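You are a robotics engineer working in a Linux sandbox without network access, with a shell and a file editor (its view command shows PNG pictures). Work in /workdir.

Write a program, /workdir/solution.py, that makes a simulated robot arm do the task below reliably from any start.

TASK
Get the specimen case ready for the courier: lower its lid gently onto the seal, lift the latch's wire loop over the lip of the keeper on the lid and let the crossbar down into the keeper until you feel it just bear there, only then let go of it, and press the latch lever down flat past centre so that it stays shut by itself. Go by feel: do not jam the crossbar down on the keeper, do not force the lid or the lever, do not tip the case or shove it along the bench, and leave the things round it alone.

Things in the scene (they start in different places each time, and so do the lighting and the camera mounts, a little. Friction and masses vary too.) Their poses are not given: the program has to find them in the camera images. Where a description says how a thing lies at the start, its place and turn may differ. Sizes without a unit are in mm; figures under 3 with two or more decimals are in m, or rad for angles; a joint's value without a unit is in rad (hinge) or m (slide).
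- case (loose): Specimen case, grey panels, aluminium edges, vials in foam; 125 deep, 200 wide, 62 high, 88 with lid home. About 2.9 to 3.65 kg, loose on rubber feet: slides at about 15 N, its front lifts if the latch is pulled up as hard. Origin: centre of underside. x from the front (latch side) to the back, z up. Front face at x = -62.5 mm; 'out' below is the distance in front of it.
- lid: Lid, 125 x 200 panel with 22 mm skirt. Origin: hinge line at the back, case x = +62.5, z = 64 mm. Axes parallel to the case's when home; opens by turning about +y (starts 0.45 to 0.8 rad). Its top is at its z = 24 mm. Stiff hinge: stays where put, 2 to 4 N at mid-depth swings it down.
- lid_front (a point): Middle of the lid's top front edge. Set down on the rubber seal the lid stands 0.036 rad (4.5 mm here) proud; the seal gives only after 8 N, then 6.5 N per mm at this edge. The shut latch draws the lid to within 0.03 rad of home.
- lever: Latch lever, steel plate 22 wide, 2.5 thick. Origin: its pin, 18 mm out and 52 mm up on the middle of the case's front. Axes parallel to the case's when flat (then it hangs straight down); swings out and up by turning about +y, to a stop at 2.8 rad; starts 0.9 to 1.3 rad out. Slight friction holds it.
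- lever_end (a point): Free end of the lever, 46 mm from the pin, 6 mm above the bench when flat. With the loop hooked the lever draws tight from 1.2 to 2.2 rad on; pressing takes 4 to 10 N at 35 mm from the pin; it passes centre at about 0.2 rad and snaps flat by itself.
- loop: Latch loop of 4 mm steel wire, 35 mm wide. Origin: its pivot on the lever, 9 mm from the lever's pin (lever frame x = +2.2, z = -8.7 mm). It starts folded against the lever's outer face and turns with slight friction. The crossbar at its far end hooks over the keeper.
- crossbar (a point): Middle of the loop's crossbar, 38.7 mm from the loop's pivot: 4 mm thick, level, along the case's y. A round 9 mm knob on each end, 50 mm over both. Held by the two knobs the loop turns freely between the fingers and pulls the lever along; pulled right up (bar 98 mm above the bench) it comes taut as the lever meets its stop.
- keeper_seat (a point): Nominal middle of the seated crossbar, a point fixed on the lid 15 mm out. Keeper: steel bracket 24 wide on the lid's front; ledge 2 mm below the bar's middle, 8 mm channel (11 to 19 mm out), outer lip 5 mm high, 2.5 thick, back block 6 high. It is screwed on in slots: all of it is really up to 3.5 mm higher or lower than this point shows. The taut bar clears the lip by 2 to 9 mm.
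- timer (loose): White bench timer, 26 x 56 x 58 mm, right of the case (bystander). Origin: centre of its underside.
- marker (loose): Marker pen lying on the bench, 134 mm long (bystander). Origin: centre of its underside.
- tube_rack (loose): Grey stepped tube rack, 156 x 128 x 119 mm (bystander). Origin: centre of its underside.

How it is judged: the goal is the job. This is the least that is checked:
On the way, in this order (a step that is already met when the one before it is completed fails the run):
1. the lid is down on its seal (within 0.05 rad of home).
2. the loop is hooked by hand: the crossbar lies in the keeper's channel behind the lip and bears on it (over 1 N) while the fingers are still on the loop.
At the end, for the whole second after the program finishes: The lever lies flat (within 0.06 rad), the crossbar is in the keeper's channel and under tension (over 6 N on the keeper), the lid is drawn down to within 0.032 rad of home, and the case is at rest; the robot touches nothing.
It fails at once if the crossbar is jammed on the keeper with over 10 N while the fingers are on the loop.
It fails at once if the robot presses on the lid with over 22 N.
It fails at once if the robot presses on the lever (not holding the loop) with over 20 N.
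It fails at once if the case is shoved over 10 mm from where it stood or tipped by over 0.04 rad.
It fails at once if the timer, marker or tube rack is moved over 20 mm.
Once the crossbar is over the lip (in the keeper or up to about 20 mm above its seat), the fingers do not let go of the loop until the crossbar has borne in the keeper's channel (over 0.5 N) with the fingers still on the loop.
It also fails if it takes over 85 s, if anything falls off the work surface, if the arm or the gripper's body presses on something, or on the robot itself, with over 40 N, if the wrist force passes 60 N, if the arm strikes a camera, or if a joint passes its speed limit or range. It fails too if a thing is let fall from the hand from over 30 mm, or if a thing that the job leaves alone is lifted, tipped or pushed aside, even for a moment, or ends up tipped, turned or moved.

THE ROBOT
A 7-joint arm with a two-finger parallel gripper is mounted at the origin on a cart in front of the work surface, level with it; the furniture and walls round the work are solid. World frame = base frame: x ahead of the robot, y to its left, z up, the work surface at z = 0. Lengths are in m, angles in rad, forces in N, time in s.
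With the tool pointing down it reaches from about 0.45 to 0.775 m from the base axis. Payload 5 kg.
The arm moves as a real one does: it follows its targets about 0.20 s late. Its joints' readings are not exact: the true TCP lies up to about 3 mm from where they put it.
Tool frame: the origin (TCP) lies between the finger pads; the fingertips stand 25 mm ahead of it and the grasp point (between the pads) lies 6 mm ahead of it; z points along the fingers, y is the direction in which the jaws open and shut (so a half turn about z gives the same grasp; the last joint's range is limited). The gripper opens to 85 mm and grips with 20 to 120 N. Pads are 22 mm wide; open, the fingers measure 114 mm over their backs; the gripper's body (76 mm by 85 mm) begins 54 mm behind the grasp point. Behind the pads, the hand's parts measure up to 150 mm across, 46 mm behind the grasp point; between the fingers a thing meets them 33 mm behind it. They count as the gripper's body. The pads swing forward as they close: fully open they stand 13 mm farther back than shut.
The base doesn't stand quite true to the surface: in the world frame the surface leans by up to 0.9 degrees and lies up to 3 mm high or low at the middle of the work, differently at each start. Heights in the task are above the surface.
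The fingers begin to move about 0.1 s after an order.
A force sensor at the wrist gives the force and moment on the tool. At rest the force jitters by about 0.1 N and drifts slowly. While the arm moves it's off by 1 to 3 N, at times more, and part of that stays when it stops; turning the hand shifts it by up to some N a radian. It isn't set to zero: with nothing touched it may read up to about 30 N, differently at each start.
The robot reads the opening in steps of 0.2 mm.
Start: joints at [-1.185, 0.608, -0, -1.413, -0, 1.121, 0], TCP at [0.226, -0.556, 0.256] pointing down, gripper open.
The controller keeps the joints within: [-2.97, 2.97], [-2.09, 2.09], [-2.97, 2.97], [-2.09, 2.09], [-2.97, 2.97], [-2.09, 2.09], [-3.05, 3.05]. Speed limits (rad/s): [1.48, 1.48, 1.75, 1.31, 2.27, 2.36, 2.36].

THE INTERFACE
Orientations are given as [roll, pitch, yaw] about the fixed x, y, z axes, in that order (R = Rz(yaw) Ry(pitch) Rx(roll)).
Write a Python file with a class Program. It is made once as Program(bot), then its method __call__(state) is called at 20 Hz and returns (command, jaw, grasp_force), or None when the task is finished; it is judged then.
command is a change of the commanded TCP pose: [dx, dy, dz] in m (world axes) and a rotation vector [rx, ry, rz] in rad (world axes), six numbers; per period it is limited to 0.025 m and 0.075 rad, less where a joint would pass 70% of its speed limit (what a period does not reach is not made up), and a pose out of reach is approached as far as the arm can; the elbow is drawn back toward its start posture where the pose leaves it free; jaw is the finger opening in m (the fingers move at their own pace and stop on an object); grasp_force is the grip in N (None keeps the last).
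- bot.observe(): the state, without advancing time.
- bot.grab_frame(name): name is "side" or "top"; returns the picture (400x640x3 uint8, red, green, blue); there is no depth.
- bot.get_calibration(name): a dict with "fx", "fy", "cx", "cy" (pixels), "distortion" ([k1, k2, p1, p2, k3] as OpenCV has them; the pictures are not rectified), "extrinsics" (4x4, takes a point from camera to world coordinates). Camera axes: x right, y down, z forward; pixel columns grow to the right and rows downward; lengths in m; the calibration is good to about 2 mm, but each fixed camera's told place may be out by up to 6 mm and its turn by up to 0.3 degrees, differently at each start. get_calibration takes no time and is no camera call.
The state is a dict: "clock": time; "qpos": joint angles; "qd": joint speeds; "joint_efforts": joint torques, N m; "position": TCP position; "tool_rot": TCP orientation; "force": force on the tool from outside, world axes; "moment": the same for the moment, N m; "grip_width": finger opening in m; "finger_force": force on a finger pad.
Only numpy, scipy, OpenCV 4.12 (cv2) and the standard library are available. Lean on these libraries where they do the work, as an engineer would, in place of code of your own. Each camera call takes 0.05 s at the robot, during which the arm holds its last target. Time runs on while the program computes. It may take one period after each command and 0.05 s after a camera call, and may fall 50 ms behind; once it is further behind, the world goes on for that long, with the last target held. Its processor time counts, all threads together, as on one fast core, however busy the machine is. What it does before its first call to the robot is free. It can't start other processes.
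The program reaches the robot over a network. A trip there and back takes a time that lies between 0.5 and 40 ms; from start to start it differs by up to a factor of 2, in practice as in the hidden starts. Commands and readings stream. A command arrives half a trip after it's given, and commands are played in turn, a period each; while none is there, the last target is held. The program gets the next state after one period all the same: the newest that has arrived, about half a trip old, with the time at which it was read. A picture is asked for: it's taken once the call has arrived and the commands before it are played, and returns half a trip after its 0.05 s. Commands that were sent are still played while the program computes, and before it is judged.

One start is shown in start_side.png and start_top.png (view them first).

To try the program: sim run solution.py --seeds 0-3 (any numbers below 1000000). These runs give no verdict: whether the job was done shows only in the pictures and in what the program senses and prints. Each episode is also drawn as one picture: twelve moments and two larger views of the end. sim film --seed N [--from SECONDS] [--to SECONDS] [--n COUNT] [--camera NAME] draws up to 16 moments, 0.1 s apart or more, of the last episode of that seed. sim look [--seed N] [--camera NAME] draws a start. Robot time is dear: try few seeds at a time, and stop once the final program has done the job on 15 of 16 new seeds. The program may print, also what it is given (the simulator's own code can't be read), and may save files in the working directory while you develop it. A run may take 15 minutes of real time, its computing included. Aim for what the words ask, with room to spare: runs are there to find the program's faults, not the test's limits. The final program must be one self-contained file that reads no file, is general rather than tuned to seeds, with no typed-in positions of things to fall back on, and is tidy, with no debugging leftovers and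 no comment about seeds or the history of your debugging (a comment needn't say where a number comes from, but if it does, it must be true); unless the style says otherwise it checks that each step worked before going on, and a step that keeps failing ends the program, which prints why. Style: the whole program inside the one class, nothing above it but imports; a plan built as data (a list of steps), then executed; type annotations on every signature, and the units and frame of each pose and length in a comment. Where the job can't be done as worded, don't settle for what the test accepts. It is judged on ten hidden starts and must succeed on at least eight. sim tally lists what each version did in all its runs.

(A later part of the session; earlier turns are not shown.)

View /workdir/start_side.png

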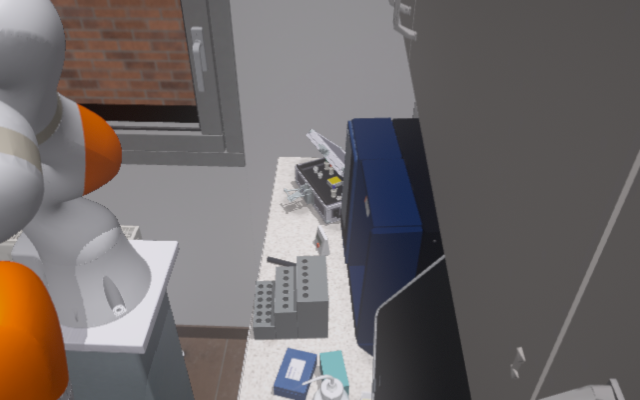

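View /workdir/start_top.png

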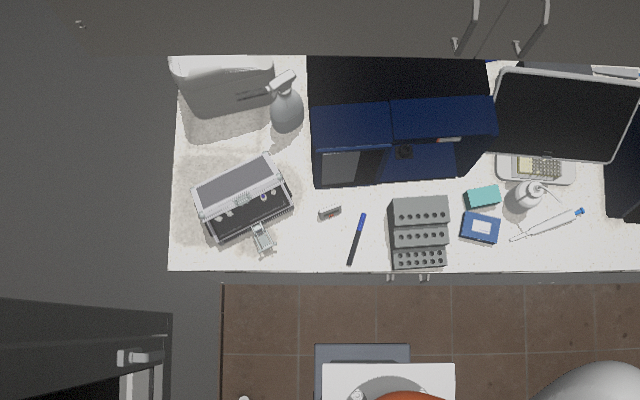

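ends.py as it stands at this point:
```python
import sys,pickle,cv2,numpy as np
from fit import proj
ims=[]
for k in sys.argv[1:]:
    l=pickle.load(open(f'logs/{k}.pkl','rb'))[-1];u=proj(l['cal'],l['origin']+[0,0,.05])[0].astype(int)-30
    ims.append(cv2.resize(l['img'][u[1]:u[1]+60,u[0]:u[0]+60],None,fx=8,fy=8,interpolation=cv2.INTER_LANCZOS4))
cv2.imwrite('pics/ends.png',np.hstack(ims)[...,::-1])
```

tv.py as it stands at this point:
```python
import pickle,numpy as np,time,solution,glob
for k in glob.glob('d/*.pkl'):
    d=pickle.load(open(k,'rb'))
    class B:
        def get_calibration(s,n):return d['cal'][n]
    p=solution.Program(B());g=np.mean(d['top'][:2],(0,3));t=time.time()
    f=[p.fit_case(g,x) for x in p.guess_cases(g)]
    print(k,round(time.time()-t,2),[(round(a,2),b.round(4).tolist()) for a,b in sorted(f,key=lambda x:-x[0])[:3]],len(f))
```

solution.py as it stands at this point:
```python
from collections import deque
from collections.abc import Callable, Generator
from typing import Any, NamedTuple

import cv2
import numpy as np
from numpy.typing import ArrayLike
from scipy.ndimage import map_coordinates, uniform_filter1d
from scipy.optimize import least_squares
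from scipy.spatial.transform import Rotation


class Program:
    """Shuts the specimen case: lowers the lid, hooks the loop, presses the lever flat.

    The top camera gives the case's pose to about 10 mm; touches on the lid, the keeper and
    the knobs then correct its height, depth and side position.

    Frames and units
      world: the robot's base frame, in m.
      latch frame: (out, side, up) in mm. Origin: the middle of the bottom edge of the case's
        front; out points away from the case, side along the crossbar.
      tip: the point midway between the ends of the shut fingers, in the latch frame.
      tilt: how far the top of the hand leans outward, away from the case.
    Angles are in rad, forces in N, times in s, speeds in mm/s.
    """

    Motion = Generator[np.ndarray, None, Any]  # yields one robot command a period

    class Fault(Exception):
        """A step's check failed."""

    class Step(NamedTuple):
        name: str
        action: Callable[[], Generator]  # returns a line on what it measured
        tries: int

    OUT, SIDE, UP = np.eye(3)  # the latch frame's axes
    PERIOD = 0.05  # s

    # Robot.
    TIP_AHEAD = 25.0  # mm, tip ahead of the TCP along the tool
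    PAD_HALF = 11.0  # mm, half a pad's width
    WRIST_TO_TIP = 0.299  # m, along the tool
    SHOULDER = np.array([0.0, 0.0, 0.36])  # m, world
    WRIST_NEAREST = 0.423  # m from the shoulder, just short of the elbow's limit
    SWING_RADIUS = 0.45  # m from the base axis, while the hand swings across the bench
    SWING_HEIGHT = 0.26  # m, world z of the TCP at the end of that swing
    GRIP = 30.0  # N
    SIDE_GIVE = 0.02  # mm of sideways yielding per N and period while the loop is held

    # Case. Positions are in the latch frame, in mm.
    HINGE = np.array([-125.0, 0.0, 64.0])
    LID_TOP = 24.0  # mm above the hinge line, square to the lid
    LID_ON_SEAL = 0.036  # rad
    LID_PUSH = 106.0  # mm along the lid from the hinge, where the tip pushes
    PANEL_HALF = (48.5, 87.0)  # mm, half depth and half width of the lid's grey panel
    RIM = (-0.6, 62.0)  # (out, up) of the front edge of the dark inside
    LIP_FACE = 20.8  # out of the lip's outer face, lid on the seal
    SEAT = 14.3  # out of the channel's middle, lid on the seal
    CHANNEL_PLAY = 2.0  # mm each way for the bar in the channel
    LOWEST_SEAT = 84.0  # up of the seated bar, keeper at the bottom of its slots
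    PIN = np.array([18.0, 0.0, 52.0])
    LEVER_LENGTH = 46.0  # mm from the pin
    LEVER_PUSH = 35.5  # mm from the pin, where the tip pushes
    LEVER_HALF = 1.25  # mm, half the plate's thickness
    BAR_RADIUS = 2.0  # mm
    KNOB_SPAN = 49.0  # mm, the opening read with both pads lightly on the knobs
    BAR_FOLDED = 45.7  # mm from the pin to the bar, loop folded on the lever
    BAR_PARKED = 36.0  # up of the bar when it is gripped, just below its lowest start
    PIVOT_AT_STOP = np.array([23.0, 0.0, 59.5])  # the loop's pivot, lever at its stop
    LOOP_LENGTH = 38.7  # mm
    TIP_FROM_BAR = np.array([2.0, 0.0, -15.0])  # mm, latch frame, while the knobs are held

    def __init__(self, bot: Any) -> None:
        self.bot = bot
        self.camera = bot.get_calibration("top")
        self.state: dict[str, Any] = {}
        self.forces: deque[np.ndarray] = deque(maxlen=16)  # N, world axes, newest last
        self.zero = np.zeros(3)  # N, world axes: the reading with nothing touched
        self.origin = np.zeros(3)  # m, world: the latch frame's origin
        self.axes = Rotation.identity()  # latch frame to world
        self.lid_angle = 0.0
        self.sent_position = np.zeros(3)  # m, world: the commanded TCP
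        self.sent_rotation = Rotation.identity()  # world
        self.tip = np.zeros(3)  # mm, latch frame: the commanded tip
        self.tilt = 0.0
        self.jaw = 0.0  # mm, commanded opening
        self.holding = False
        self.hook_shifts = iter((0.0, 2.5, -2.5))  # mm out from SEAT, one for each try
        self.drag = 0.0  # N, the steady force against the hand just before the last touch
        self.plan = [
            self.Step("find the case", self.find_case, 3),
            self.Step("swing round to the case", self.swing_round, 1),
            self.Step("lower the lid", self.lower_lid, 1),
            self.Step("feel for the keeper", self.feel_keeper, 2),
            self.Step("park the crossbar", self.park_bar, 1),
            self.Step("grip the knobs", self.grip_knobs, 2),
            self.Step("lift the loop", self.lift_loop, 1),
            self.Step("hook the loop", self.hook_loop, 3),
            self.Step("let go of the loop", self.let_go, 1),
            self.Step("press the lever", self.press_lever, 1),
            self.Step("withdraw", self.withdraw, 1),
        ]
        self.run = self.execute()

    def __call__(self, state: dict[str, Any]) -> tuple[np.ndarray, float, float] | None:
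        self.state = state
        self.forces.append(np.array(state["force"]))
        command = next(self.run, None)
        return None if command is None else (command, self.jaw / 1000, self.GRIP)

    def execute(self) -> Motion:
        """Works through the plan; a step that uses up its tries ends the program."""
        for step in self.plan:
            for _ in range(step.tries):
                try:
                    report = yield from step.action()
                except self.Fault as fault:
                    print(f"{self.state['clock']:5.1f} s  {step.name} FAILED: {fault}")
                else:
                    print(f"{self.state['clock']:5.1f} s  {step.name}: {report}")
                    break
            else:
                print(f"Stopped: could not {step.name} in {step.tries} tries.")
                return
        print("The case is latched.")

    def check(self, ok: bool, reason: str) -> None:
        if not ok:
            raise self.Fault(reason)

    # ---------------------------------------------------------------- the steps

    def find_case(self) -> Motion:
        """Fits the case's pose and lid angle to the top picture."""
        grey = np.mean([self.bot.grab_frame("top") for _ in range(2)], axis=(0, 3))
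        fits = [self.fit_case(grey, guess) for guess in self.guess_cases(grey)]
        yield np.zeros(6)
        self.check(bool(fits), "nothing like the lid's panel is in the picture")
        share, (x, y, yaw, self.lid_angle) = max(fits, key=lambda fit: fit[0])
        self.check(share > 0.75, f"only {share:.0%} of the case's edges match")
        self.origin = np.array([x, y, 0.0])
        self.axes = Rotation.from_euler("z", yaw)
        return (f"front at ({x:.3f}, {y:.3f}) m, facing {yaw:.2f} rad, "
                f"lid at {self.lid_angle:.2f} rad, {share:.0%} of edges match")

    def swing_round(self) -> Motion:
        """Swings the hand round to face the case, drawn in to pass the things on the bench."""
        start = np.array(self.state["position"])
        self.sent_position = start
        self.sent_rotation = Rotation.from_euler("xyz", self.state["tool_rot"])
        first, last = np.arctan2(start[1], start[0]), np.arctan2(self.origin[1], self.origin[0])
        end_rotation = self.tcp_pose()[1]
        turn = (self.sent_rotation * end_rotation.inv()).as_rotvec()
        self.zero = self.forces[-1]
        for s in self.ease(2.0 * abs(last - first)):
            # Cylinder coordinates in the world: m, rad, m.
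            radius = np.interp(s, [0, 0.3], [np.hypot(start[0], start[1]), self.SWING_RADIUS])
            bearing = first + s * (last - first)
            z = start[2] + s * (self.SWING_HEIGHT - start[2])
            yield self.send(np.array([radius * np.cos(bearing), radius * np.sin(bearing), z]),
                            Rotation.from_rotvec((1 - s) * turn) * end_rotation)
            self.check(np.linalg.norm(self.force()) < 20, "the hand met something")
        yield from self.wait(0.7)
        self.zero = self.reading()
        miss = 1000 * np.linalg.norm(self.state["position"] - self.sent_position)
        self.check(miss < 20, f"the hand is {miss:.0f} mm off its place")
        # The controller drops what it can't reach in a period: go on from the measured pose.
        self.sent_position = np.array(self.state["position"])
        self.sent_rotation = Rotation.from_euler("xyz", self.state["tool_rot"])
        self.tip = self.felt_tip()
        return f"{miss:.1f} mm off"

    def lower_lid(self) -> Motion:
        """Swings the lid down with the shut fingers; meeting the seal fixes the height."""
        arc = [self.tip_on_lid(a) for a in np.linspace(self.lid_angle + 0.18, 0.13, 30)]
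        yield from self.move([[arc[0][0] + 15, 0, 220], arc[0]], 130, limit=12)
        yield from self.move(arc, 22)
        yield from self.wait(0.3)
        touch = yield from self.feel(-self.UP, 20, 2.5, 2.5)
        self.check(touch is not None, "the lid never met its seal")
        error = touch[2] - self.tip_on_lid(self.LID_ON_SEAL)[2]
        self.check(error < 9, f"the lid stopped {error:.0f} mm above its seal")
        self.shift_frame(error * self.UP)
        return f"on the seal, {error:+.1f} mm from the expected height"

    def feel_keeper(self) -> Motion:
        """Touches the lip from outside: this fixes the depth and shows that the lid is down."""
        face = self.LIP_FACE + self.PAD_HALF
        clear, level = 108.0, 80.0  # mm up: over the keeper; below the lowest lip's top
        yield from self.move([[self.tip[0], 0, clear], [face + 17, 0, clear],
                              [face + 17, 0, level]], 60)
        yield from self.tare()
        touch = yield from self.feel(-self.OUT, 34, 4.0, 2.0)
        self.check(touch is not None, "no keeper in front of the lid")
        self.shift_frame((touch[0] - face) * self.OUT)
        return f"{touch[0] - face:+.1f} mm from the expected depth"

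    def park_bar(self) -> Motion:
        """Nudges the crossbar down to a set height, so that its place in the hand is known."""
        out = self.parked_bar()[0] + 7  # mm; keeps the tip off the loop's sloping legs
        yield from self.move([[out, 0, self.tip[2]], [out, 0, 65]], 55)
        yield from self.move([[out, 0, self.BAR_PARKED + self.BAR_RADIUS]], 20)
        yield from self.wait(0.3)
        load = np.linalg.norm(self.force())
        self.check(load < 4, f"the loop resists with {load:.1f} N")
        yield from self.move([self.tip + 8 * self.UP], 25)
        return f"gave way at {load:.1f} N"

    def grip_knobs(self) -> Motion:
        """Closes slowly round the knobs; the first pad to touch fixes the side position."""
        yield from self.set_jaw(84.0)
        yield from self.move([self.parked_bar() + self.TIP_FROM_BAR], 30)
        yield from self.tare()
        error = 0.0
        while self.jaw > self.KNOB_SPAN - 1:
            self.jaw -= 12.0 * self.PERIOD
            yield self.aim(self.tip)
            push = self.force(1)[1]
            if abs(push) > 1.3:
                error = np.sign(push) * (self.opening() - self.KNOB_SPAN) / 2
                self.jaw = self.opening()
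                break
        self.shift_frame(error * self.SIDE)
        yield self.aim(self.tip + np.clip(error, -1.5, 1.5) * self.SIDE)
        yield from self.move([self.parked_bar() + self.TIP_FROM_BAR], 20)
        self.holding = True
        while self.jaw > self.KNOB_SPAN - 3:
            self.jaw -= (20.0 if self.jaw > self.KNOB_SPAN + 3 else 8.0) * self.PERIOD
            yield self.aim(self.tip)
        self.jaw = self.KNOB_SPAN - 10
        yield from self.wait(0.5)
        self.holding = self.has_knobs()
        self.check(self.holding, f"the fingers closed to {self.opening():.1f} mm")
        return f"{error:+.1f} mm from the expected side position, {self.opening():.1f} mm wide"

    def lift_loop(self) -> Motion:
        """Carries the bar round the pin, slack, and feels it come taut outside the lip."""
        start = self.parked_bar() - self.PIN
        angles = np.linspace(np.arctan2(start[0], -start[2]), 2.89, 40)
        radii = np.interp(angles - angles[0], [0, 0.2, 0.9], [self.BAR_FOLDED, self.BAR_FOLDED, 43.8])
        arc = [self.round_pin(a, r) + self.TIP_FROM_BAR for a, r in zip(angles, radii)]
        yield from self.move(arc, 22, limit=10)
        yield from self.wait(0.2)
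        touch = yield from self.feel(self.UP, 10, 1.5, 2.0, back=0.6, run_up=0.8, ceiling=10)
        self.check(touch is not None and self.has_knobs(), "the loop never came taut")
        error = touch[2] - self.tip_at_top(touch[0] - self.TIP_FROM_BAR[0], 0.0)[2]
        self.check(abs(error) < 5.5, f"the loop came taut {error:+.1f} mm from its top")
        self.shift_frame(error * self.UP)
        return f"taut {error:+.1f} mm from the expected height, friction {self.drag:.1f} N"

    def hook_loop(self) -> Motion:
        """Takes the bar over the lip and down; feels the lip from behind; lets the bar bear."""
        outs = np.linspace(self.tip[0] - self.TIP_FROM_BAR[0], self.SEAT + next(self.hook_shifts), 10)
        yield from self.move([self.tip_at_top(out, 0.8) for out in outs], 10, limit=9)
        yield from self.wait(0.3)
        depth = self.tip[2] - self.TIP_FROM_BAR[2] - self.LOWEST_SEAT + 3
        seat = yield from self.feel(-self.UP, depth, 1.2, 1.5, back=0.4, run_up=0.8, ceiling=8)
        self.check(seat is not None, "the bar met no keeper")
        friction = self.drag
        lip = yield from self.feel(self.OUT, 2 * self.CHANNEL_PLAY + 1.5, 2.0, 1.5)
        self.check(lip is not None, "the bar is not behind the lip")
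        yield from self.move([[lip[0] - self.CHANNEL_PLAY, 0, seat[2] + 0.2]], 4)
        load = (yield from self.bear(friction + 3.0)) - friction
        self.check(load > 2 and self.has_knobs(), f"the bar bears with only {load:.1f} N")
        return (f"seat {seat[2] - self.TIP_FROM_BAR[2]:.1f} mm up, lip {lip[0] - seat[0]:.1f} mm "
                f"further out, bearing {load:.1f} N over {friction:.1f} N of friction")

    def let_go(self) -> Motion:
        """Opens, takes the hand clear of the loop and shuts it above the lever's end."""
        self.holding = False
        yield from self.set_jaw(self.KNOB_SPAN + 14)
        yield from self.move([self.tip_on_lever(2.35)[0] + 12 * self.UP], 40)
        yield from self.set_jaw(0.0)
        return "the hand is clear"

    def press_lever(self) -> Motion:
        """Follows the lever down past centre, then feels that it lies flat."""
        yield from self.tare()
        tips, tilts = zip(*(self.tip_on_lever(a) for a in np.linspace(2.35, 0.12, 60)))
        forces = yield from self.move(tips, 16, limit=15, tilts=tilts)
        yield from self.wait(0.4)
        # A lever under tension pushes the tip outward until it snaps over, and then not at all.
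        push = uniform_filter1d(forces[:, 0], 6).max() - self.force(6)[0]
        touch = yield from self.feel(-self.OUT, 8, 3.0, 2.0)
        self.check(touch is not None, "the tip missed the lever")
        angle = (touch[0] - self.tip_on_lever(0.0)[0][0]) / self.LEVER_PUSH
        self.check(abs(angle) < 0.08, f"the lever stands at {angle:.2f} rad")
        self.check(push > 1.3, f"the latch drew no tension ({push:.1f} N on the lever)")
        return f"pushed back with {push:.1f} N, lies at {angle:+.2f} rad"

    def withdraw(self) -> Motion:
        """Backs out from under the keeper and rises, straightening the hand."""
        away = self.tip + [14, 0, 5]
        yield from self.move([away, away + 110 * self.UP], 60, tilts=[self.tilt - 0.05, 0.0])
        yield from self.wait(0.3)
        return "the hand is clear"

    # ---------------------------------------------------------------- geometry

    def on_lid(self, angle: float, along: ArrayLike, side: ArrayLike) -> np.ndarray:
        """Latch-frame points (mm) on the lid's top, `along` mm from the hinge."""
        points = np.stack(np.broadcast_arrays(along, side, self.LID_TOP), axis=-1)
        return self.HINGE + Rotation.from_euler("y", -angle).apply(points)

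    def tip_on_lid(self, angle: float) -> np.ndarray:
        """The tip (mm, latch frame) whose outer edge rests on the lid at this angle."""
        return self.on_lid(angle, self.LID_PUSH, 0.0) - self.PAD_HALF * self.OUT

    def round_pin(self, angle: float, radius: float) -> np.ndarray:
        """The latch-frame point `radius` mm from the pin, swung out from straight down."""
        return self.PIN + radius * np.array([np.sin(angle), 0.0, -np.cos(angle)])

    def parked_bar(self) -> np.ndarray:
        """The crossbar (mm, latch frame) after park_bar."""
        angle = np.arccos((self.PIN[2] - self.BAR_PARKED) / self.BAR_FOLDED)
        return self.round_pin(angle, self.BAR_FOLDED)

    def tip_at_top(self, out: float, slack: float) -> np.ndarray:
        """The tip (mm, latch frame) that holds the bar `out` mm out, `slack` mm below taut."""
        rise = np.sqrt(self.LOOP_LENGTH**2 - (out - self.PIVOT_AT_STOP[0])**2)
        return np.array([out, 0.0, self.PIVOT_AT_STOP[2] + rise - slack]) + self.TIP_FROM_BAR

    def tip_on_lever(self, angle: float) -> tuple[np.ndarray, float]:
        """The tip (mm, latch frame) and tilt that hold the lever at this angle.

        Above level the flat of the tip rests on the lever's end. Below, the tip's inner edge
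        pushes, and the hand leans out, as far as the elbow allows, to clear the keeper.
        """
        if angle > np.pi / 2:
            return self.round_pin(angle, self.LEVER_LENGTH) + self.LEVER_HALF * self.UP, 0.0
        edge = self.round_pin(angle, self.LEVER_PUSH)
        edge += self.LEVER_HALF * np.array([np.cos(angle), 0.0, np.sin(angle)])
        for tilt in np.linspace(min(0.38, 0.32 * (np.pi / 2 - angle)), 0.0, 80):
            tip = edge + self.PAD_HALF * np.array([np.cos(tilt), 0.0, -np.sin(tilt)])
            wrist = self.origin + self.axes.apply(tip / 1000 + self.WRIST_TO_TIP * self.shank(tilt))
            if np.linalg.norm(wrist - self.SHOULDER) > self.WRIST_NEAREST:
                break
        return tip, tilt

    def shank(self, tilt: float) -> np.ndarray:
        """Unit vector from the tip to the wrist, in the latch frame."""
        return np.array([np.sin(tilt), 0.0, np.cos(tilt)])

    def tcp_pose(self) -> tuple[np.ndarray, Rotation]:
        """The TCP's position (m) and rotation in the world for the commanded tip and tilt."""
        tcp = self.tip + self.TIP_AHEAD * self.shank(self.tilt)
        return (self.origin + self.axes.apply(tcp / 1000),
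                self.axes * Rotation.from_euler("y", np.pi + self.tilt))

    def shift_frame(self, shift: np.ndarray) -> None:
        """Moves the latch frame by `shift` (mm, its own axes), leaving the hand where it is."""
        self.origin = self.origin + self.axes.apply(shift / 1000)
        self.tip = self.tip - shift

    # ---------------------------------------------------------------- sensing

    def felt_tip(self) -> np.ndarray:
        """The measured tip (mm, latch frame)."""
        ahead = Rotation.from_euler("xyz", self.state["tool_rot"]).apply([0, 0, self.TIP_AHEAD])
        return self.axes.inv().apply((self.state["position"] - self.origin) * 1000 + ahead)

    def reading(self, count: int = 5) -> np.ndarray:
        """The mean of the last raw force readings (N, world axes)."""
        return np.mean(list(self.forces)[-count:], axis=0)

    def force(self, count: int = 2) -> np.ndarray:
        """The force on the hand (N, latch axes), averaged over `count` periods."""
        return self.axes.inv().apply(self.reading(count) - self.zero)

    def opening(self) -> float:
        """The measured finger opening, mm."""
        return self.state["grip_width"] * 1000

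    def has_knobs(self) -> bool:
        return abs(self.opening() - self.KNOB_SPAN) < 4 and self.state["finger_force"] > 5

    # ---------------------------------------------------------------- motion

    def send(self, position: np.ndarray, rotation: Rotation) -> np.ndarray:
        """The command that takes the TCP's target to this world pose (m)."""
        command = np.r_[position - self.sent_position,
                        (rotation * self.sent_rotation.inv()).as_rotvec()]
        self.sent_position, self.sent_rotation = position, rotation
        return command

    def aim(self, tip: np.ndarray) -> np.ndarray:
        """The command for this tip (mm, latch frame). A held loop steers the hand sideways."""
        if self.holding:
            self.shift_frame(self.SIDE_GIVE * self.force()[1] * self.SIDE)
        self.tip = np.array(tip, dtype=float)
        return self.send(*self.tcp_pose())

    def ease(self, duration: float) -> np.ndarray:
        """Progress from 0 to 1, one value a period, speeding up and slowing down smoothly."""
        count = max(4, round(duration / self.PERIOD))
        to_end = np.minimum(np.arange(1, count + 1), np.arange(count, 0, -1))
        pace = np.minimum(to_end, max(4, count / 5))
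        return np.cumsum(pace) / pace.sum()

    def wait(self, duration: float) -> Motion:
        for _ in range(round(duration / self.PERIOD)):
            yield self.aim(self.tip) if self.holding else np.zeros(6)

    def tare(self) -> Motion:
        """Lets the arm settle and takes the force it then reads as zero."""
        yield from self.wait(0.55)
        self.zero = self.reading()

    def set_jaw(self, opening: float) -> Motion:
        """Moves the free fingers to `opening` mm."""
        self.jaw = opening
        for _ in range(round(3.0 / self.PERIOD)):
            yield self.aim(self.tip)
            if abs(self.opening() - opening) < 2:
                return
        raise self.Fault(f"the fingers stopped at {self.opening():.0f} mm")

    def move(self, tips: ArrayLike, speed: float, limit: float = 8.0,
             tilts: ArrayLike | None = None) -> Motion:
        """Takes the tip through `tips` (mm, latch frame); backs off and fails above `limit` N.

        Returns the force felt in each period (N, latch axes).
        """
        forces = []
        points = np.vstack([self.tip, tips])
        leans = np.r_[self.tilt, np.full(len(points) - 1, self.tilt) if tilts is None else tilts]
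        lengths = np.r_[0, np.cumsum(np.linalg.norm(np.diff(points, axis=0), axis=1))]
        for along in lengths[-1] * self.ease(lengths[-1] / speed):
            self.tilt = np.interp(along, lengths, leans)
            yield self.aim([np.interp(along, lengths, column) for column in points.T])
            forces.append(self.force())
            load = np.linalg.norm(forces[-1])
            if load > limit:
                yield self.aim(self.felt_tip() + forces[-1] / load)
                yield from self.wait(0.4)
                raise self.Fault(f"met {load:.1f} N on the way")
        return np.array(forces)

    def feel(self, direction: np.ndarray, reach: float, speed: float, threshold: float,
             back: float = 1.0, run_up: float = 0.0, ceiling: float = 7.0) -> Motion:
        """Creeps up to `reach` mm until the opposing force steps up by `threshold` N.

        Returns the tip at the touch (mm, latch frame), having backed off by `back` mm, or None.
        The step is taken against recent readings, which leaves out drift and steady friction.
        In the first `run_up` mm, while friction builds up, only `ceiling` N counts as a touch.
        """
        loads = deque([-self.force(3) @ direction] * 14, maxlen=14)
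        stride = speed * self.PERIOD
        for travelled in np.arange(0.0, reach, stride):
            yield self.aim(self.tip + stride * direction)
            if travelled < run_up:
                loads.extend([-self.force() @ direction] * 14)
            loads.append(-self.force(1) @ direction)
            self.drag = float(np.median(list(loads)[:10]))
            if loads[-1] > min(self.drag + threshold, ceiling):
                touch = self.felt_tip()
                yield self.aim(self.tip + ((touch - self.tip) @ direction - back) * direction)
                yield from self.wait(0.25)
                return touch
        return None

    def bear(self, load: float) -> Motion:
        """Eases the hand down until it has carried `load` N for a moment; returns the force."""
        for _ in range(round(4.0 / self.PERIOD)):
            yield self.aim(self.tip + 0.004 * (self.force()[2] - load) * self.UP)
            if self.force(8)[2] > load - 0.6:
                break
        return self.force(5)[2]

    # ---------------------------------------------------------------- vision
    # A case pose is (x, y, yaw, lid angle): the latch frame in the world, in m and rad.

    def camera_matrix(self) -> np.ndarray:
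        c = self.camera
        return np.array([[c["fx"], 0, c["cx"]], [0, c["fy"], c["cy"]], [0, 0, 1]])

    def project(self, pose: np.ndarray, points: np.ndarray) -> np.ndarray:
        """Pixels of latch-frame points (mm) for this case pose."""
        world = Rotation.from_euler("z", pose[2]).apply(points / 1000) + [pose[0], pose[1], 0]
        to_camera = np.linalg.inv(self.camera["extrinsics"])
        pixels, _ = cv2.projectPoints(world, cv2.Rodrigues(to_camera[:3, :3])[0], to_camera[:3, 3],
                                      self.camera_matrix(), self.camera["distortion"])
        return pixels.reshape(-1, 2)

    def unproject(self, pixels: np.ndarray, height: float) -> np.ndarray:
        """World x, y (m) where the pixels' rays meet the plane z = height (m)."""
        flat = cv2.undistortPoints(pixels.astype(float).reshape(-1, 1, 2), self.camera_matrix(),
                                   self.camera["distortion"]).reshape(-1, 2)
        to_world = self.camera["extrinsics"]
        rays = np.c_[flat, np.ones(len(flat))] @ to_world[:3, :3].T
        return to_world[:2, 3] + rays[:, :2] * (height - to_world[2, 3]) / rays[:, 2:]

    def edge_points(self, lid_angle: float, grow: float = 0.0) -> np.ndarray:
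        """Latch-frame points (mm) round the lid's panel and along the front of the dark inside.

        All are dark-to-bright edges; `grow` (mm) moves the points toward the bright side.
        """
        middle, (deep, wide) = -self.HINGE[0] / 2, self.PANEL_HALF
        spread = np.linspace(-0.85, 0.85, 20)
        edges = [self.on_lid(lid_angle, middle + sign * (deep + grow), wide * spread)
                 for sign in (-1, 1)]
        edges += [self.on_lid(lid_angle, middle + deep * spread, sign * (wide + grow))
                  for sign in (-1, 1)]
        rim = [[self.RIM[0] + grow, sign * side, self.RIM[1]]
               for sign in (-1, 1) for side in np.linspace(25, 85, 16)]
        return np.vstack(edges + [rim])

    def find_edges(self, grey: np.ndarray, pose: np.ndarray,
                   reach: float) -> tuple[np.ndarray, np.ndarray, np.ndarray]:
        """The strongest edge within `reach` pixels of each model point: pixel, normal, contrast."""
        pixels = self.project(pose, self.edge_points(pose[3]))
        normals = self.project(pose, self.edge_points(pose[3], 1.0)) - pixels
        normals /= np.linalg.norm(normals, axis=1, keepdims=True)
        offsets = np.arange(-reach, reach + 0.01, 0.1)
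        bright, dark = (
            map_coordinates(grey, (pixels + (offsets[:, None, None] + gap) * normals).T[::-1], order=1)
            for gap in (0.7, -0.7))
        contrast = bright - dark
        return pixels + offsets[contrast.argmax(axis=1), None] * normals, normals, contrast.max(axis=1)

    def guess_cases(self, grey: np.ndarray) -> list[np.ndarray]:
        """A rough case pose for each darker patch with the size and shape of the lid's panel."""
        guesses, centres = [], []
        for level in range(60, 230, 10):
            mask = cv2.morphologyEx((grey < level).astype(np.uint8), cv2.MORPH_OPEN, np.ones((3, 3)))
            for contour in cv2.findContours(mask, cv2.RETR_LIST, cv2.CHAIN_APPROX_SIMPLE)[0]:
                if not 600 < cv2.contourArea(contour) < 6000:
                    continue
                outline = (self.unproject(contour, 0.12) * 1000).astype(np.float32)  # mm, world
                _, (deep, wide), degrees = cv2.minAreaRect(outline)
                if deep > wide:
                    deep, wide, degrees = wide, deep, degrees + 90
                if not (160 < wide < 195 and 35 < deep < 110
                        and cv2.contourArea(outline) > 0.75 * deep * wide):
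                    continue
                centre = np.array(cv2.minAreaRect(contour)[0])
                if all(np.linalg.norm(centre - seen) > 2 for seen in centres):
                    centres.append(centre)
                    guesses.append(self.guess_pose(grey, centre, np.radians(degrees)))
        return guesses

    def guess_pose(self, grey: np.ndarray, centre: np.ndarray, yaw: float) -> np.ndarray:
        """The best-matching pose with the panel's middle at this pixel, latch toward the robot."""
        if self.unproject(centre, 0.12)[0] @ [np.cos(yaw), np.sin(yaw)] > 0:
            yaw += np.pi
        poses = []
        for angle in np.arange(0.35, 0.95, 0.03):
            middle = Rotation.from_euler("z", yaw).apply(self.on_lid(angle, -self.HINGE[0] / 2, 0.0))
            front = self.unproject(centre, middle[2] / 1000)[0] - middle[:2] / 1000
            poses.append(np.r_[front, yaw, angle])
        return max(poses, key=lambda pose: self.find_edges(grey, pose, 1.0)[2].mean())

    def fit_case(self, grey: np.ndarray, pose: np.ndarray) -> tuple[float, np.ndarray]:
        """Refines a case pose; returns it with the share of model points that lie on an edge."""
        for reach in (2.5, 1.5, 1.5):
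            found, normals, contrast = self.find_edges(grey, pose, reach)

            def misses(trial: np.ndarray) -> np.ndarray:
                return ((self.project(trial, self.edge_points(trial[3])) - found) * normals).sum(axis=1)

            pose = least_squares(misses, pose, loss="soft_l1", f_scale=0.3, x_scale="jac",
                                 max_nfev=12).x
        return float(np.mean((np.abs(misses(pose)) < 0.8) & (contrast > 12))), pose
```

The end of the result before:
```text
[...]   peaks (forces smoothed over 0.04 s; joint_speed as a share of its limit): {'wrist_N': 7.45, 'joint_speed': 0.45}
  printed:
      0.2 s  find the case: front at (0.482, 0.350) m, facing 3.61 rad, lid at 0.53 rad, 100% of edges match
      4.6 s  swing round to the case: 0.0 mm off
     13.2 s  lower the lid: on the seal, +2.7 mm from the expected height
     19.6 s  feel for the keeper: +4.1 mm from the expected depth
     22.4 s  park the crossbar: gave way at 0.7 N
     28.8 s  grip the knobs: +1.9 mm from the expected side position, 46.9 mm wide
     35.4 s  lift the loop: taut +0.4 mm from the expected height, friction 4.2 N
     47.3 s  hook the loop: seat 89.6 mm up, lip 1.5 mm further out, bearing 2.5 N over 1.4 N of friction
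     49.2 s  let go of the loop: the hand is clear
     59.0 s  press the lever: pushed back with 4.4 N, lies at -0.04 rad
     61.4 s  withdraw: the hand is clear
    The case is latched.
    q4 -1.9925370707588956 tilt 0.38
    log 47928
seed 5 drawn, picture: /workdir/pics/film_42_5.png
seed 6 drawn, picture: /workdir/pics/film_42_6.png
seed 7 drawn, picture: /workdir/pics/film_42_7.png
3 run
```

```bash
cd /workdir; python3 ends.py 47720 49928 47928 4; python3 -c "
import pickle,cv2
d=pickle.load(open('d/9876922161.pkl','rb'));cv2.imwrite('pics/a.png',cv2.resize(d['top'][0][100:320,120:400,::-1],None,fx=4,fy=4,interpolation=cv2.INTER_CUBIC))"; python3 pl.py logs/47720.pkl 35 99 pics/p1.png
```

View /workdir/pics/a.png

View /workdir/pics/ends.png

View /workdir/pics/p1.png

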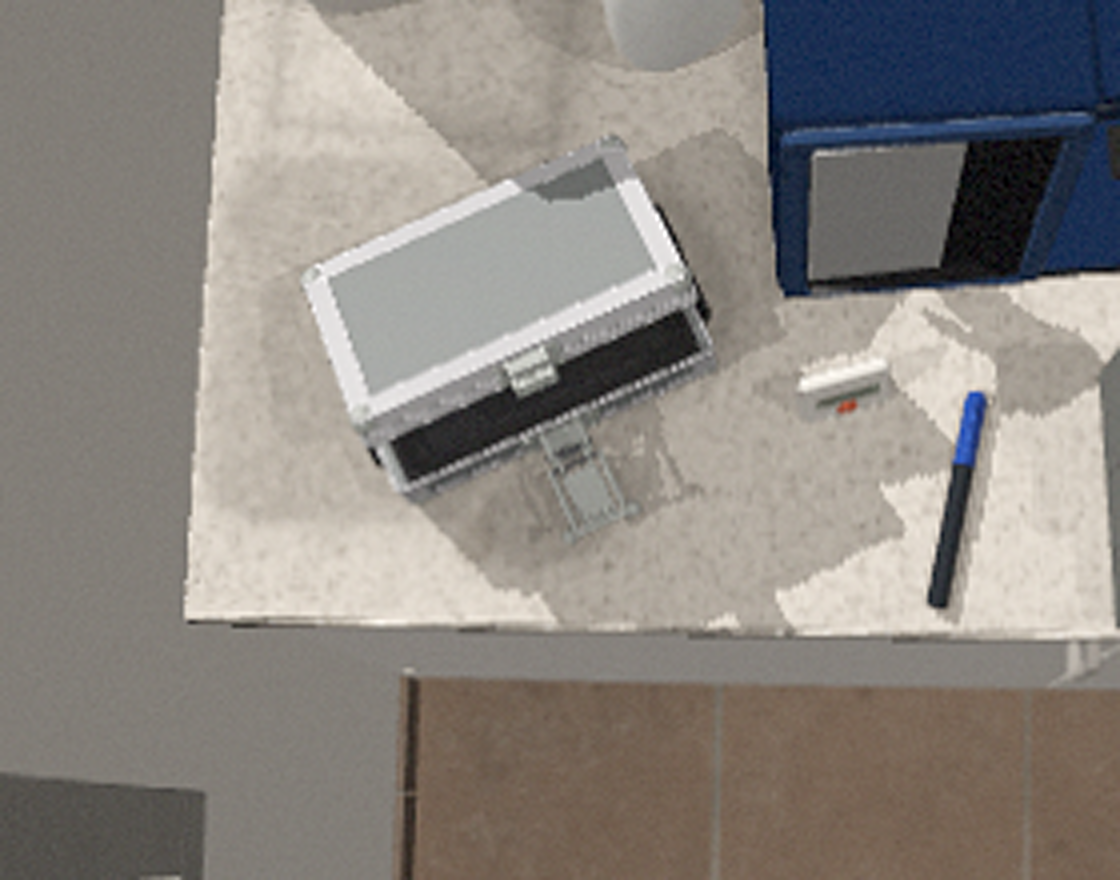

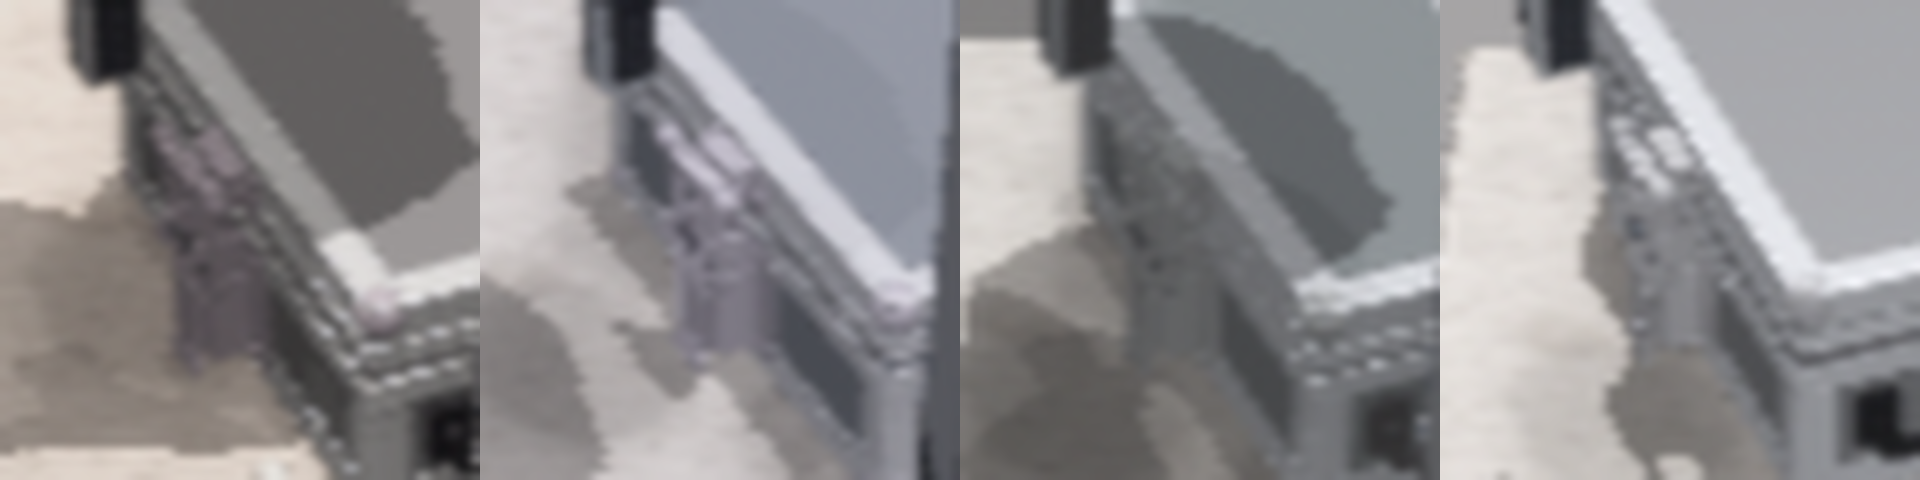

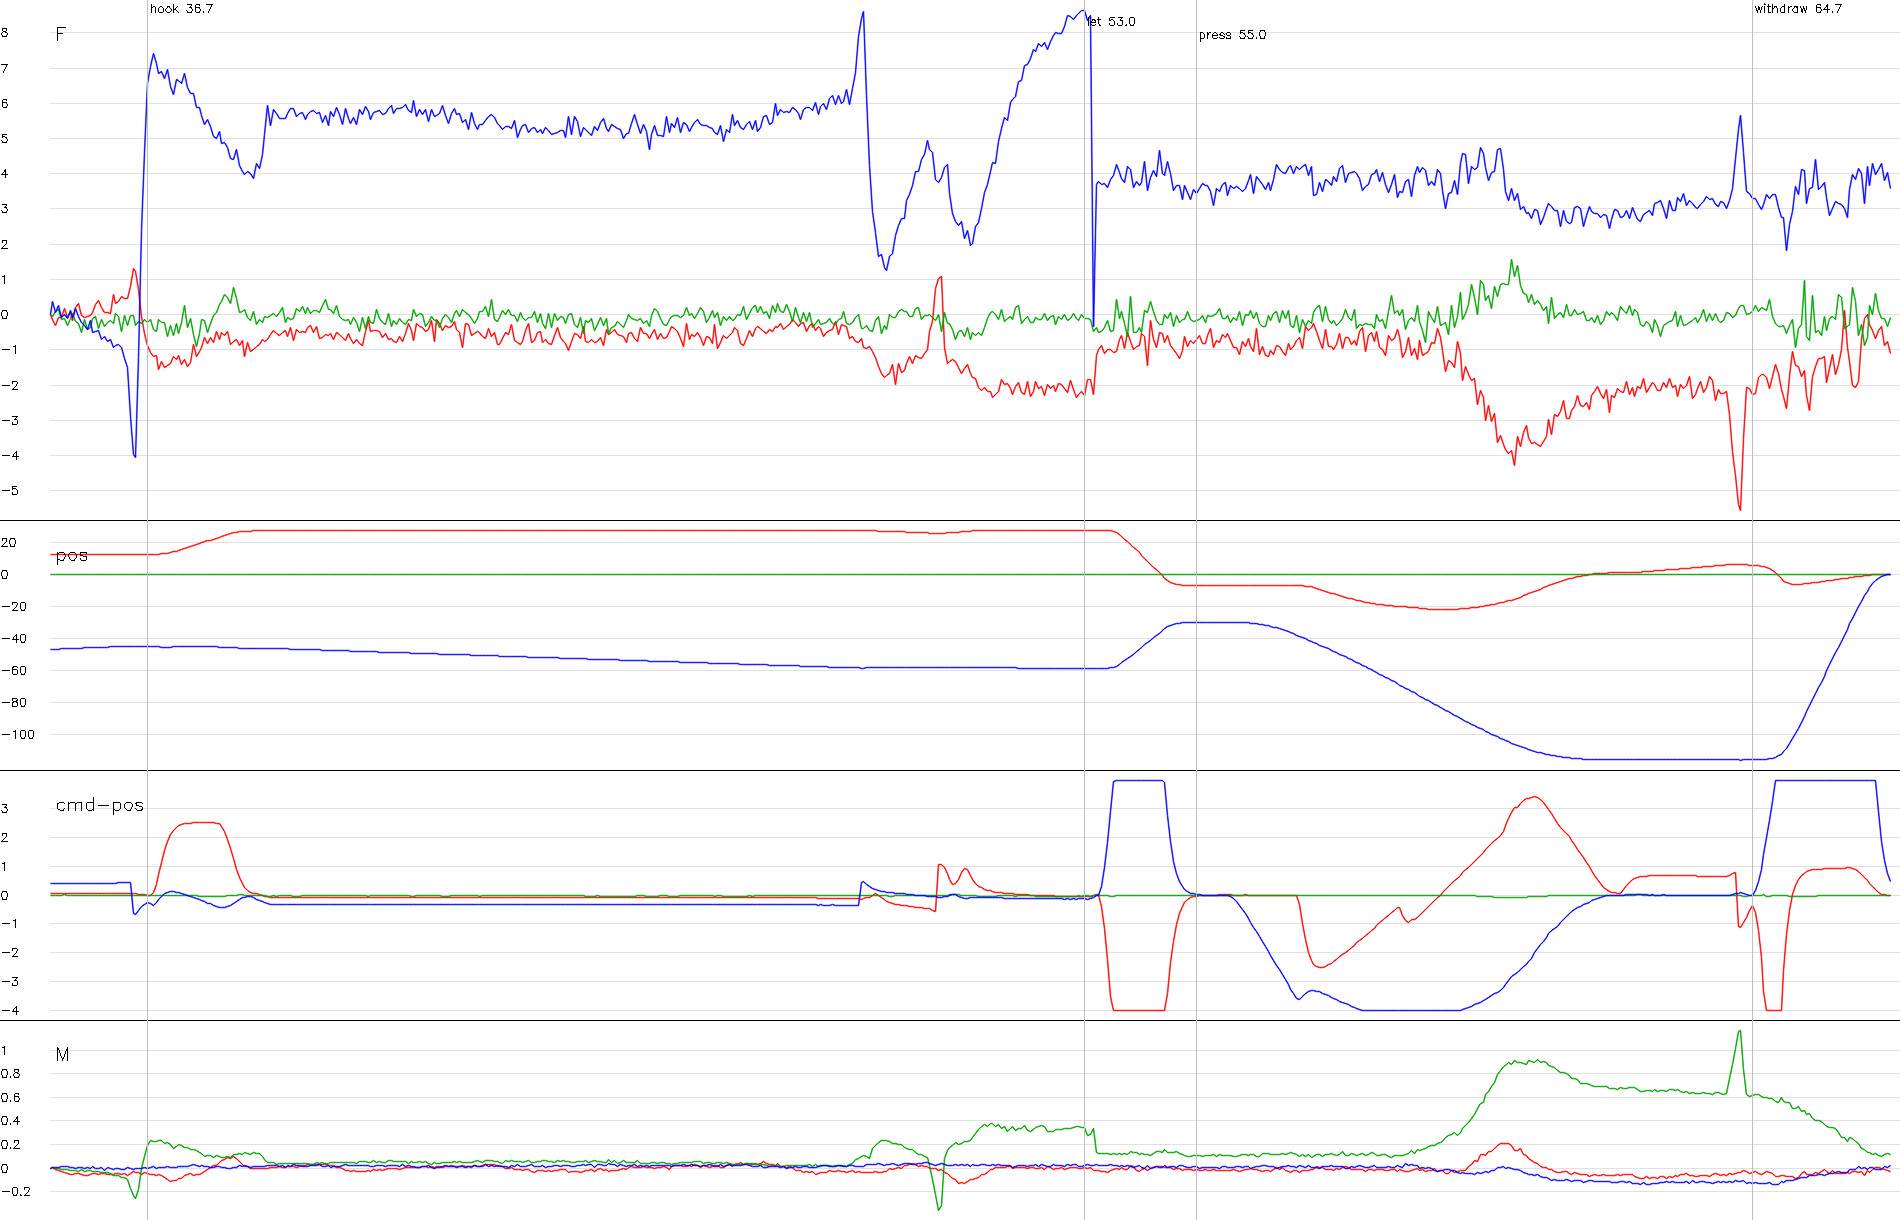

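```bash
cd /workdir; python3 - <<'E'
s=open('solution.py').read()
def rep(a,b):
    global s
    assert s.count(a)==1,a
    s=s.replace(a,b)
def between(a,b,new):
    global s
    i=s.index(a);j=s.index(b,i);s=s[:i]+new+s[j:]
between("    def guess_cases","    def fit_case",'''    def find_patches(self, grey: np.ndarray) -> list[tuple[np.ndarray, float, float]]:
        """Dark, oblong patches about as wide as the case and within the arm's reach.

        Each is its middle (pixel), its depth (m) and the yaw of its side that faces the robot.
        """
        patches = []
        for level in range(50, 230, 10):
            mask = cv2.morphologyEx((grey < level).astype(np.uint8), cv2.MORPH_OPEN, np.ones((3, 3)))
            for contour in cv2.findContours(mask, cv2.RETR_LIST, cv2.CHAIN_APPROX_SIMPLE)[0]:
                if not 250 < cv2.contourArea(contour) < 6000:
                    continue
                outline = self.unproject(contour, 0.09).astype(np.float32)  # m, world
                middle, (deep, wide), degrees = cv2.minAreaRect(outline)
                if deep > wide:
                    deep, wide, degrees = wide, deep, degrees + 90
                if not (0.16 < wide < 0.21 and deep < 0.11 and 0.45 < np.hypot(*middle) < 0.8
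                        and cv2.contourArea(outline) > 0.55 * deep * wide):
                    continue
                yaw = np.radians(degrees)
                if np.dot(middle, [np.cos(yaw), np.sin(yaw)]) > 0:
                    yaw += np.pi
                pixel = np.array(cv2.minAreaRect(contour)[0])
                if all(np.linalg.norm(pixel - seen[0]) > 1.5 for seen in patches):
                    patches.append((pixel, deep, yaw))
        return patches

    def guess_cases(self, grey: np.ndarray) -> list[np.ndarray]:
        """Rough case poses: each patch is tried as the lid's panel and as the dark inside."""
        guesses = []
        for pixel, deep, yaw in self.find_patches(grey):
            turn = Rotation.from_euler("z", yaw)
            rim = self.unproject(pixel, self.RIM[1] / 1000)[0] + turn.apply(self.OUT * deep / 2)[:2]
            as_panel, as_inside = [], []
            for angle in np.arange(0.38, 0.9, 0.03):
                middle = turn.apply(self.on_lid(angle, -self.HINGE[0] / 2, 0.0)) / 1000
                as_panel.append(np.r_[self.unproject(pixel, middle[2])[0] - middle[:2], yaw, angle])
                as_inside.append(np.r_[rim, yaw, angle])
            guesses += [max(poses, key=lambda pose: self.find_edges(grey, pose, 1.5)[2].mean())
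                        for poses in (as_panel, as_inside)]
        return guesses

''')
rep("for reach in (2.5, 1.5, 1.5):","for reach in (3.5, 2.5, 1.5):")
rep("nothing like the lid's panel is in the picture","nothing like the case is in the picture")
rep("BAR_FOLDED = 45.7 ","BAR_FOLDED = 46.3 ")
between("        forces = yield from self.move(tips, 16","        touch = yield from self.feel(-self.OUT, 8","""        leans, forces = yield from self.move(tips, 16, limit=15, tilts=tilts)
        yield from self.wait(0.4)
        # Past centre the lever snaps away, so what is read now is the sensor's shift with tilt.
        shift = self.force(6)[0] * leans / max(self.tilt, 0.1)
        push = uniform_filter1d(forces[:, 0] - shift, 6).max()
""")
rep("push > 1.3,","push > 1.2,")
rep("""        Returns the force felt in each period (N, latch axes).
        \"\"\"
        forces = []
""","""        Returns the tilt and the force felt (N, latch axes) in each period.
        \"\"\"
""")
rep("""        for along in lengths[-1] * self.ease(lengths[-1] / speed):
""","""        progress = lengths[-1] * self.ease(lengths[-1] / speed)
        forces = []
        for along in progress:
""")
rep("return np.array(forces)","return np.interp(progress, lengths, leans), np.array(forces)")
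open('solution.py','w').write(s)
E
cat > tv.py <<'E'
import pickle,numpy as np,time,solution,glob,cv2
rng=np.random.default_rng(0);bad=0;n=0;E=[]
for k in sorted(glob.glob('d/*.pkl')):
    d=pickle.load(open(k,'rb'))
    class B:
        def get_calibration(s,n):return d['cal'][n]
    p=solution.Program(B());g=np.mean(d['top'][:2],(0,3));t=time.time()
    f=[p.fit_case(g,x) for x in p.guess_cases(g)];t=time.time()-t
    b=max(f,key=lambda x:x[0]);good=[a for a,q in f if np.abs(q-b[1])[:2].max()<.002];wrong=[a for a,q in f if np.abs(q-b[1])[:2].max()>=.002]
    out=[]
    for j in range(4):
        c=p.project(b[1],np.array([[-60.,0,110]]))[0]+rng.normal(0,15,2);a=rng.uniform(0,6.28);Y,X=np.mgrid[:400,:640]
        sh=g*np.where((X-c[0])*np.cos(a)+(Y-c[1])*np.sin(a)>0,rng.uniform(.55,.75),1)
        f2=[p.fit_case(sh,x) for x in p.guess_cases(sh)];b2=max(f2,key=lambda x:x[0]) if f2 else (0,np.zeros(4))
        e=np.abs(b2[1]-b[1]);ok=b2[0]>.75 and e[:2].max()<.002;bad+=not ok;n+=1;out.append(round(b2[0],2))
        if ok:E.append(e)
    print(k[2:8],round(t,2),round(b[0],2),b[1].round(3),'panel',round(max(a for a,_ in f[::2]),2),'inside',round(max(a for a,_ in f[1::2]),2),'wrong',round(max(wrong+[0]),2),len(f),out)
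print(bad,n,np.max(E,0))
E
python3 tv.py
```

```text
0.pkl 0.26 1.0 [0.442 0.328 3.523 0.728] panel 1.0 inside 1.0 wrong 0.56 8 [1.0, 1.0, 0.72, 0.99]
1.pkl 0.31 1.0 [0.447 0.303 3.87  0.555] panel 1.0 inside 1.0 wrong 0.79 10 [0.99, 1.0, 1.0, 0.99]
107344 0.4 0.99 [0.496 0.319 3.568 0.573] panel 0.99 inside 0.99 wrong 0.79 12 [0.98, 0.99, 0.98, 0.97]
108258 0.38 1.0 [0.482 0.303 3.822 0.442] panel 1.0 inside 1.0 wrong 0.81 12 [0.99, 0.99, 0.99, 0.99]
135231 0.37 1.0 [0.484 0.303 3.839 0.735] panel 1.0 inside 1.0 wrong 0.81 12 [1.0, 1.0, 0.99, 1.0]
138419 0.24 1.0 [0.501 0.353 3.596 0.62 ] panel 1.0 inside 1.0 wrong 0.54 8 [1.0, 1.0, 1.0, 1.0]
185010 0.32 1.0 [0.501 0.294 3.764 0.649] panel 1.0 inside 1.0 wrong 0.75 10 [1.0, 1.0, 1.0, 0.98]
2.pkl 0.24 1.0 [0.46  0.273 3.738 0.462] panel 1.0 inside 1.0 wrong 0.46 8 [0.98, 0, 0, 0]
229730 0.26 0.99 [0.467 0.319 3.706 0.582] panel 0.99 inside 0.99 wrong 0.82 8 [1.0, 0.99, 0.99, 0.99]
256203 0.31 1.0 [0.488 0.355 3.571 0.703] panel 1.0 inside 1.0 wrong 0.79 10 [1.0, 1.0, 0.98, 1.0]
282939 0.32 1.0 [0.468 0.324 3.647 0.656] panel 1.0 inside 1.0 wrong 0.74 10 [1.0, 1.0, 1.0, 1.0]
299113 0.24 1.0 [0.5   0.316 3.743 0.596] panel 1.0 inside 1.0 wrong 0.81 8 [0.99, 1.0, 1.0, 0.99]
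3.pkl 0.2 1.0 [0.477 0.287 3.62  0.447] panel 1.0 inside 1.0 wrong 0.7 6 [0.99, 0.98, 0.98, 1.0]
303812 0.2 1.0 [0.458 0.292 3.734 0.65 ] panel 1.0 inside 1.0 wrong 0.47 6 [1.0, 1.0, 1.0, 1.0]
329055 0.33 0.94 [0.49  0.331 3.65  0.608] panel 0.92 inside 0.94 wrong 0.55 10 [0.95, 1.0, 0.97, 0.99]
331440 0.26 0.98 [0.468 0.29  3.76  0.718] panel 0.98 inside 0.98 wrong 0.46 8 [0.98, 0.98, 0.98, 0.98]
4.pkl 0.25 1.0 [0.466 0.321 3.546 0.66 ] panel 1.0 inside 1.0 wrong 0.71 8 [1.0, 1.0, 0.98, 1.0]
400921 0.36 1.0 [0.486 0.295 3.708 0.516] panel 1.0 inside 1.0 wrong 0.69 12 [1.0, 0.99, 1.0, 0.99]
5.pkl 0.32 1.0 [0.471 0.361 3.553 0.646] panel 1.0 inside 1.0 wrong 0.72 10 [0.96, 0.99, 0.99, 0.97]
525088 0.14 1.0 [0.503 0.298 3.651 0.519] panel 1.0 inside 1.0 wrong 0.36 4 [1.0, 1.0, 1.0, 1.0]
552278 0.26 1.0 [0.499 0.305 3.688 0.771] panel 1.0 inside 1.0 wrong 0.45 8 [1.0, 1.0, 0.99, 1.0]
556206 0.32 1.0 [0.449 0.328 3.63  0.677] panel 1.0 inside 1.0 wrong 0.52 10 [0.99, 0.96, 0.98, 1.0]
591403 0.25 1.0 [0.505 0.304 3.743 0.531] panel 1.0 inside 1.0 wrong 0.56 8 [1.0, 1.0, 0.57, 1.0]
6.pkl 0.32 1.0 [0.5   0.325 3.662 0.796] panel 1.0 inside 1.0 wrong 0.74 10 [0.99, 1.0, 0.74, 1.0]
654978 0.26 1.0 [0.442 0.355 3.536 0.791] panel 1.0 inside 1.0 wrong 0.7 8 [0.99, 1.0, 0.98, 1.0]
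669615 0.26 1.0 [0.42  0.299 3.531 0.454] panel 1.0 inside 1.0 wrong 0.78 8 [1.0, 0.97, 1.0, 1.0]
7.pkl 0.27 1.0 [0.482 0.35  3.608 0.526] panel 1.0 inside 1.0 wrong 0.63 8 [1.0, 0.99, 1.0, 1.0]
793778 0.33 1.0 [0.448 0.278 3.793 0.616] panel 1.0 inside 1.0 wrong 0.81 10 [0.96, 0.97, 0.98, 1.0]
850131 0.13 1.0 [0.467 0.308 3.598 0.735] panel 1.0 inside 1.0 wrong 0.42 4 [1.0, 1.0, 0, 0]
886420 0.39 1.0 [0.48  0.339 3.868 0.614] panel 1.0 inside 1.0 wrong 0.81 12 [1.0, 0.99, 0.81, 1.0]
938119 0.45 1.0 [0.441 0.271 3.779 0.651] panel 1.0 inside 1.0 wrong 0.81 14 [1.0, 1.0, 1.0, 0.99]
987692 0.15 1.0 [0.488 0.317 3.589 0.5  ] panel 0.45 inside 1.0 wrong 0.68 4 [0.98, 0.99, 1.0, 1.0]
9 128 [0.00013656 0.00013757 0.00133276 0.01071126]
```

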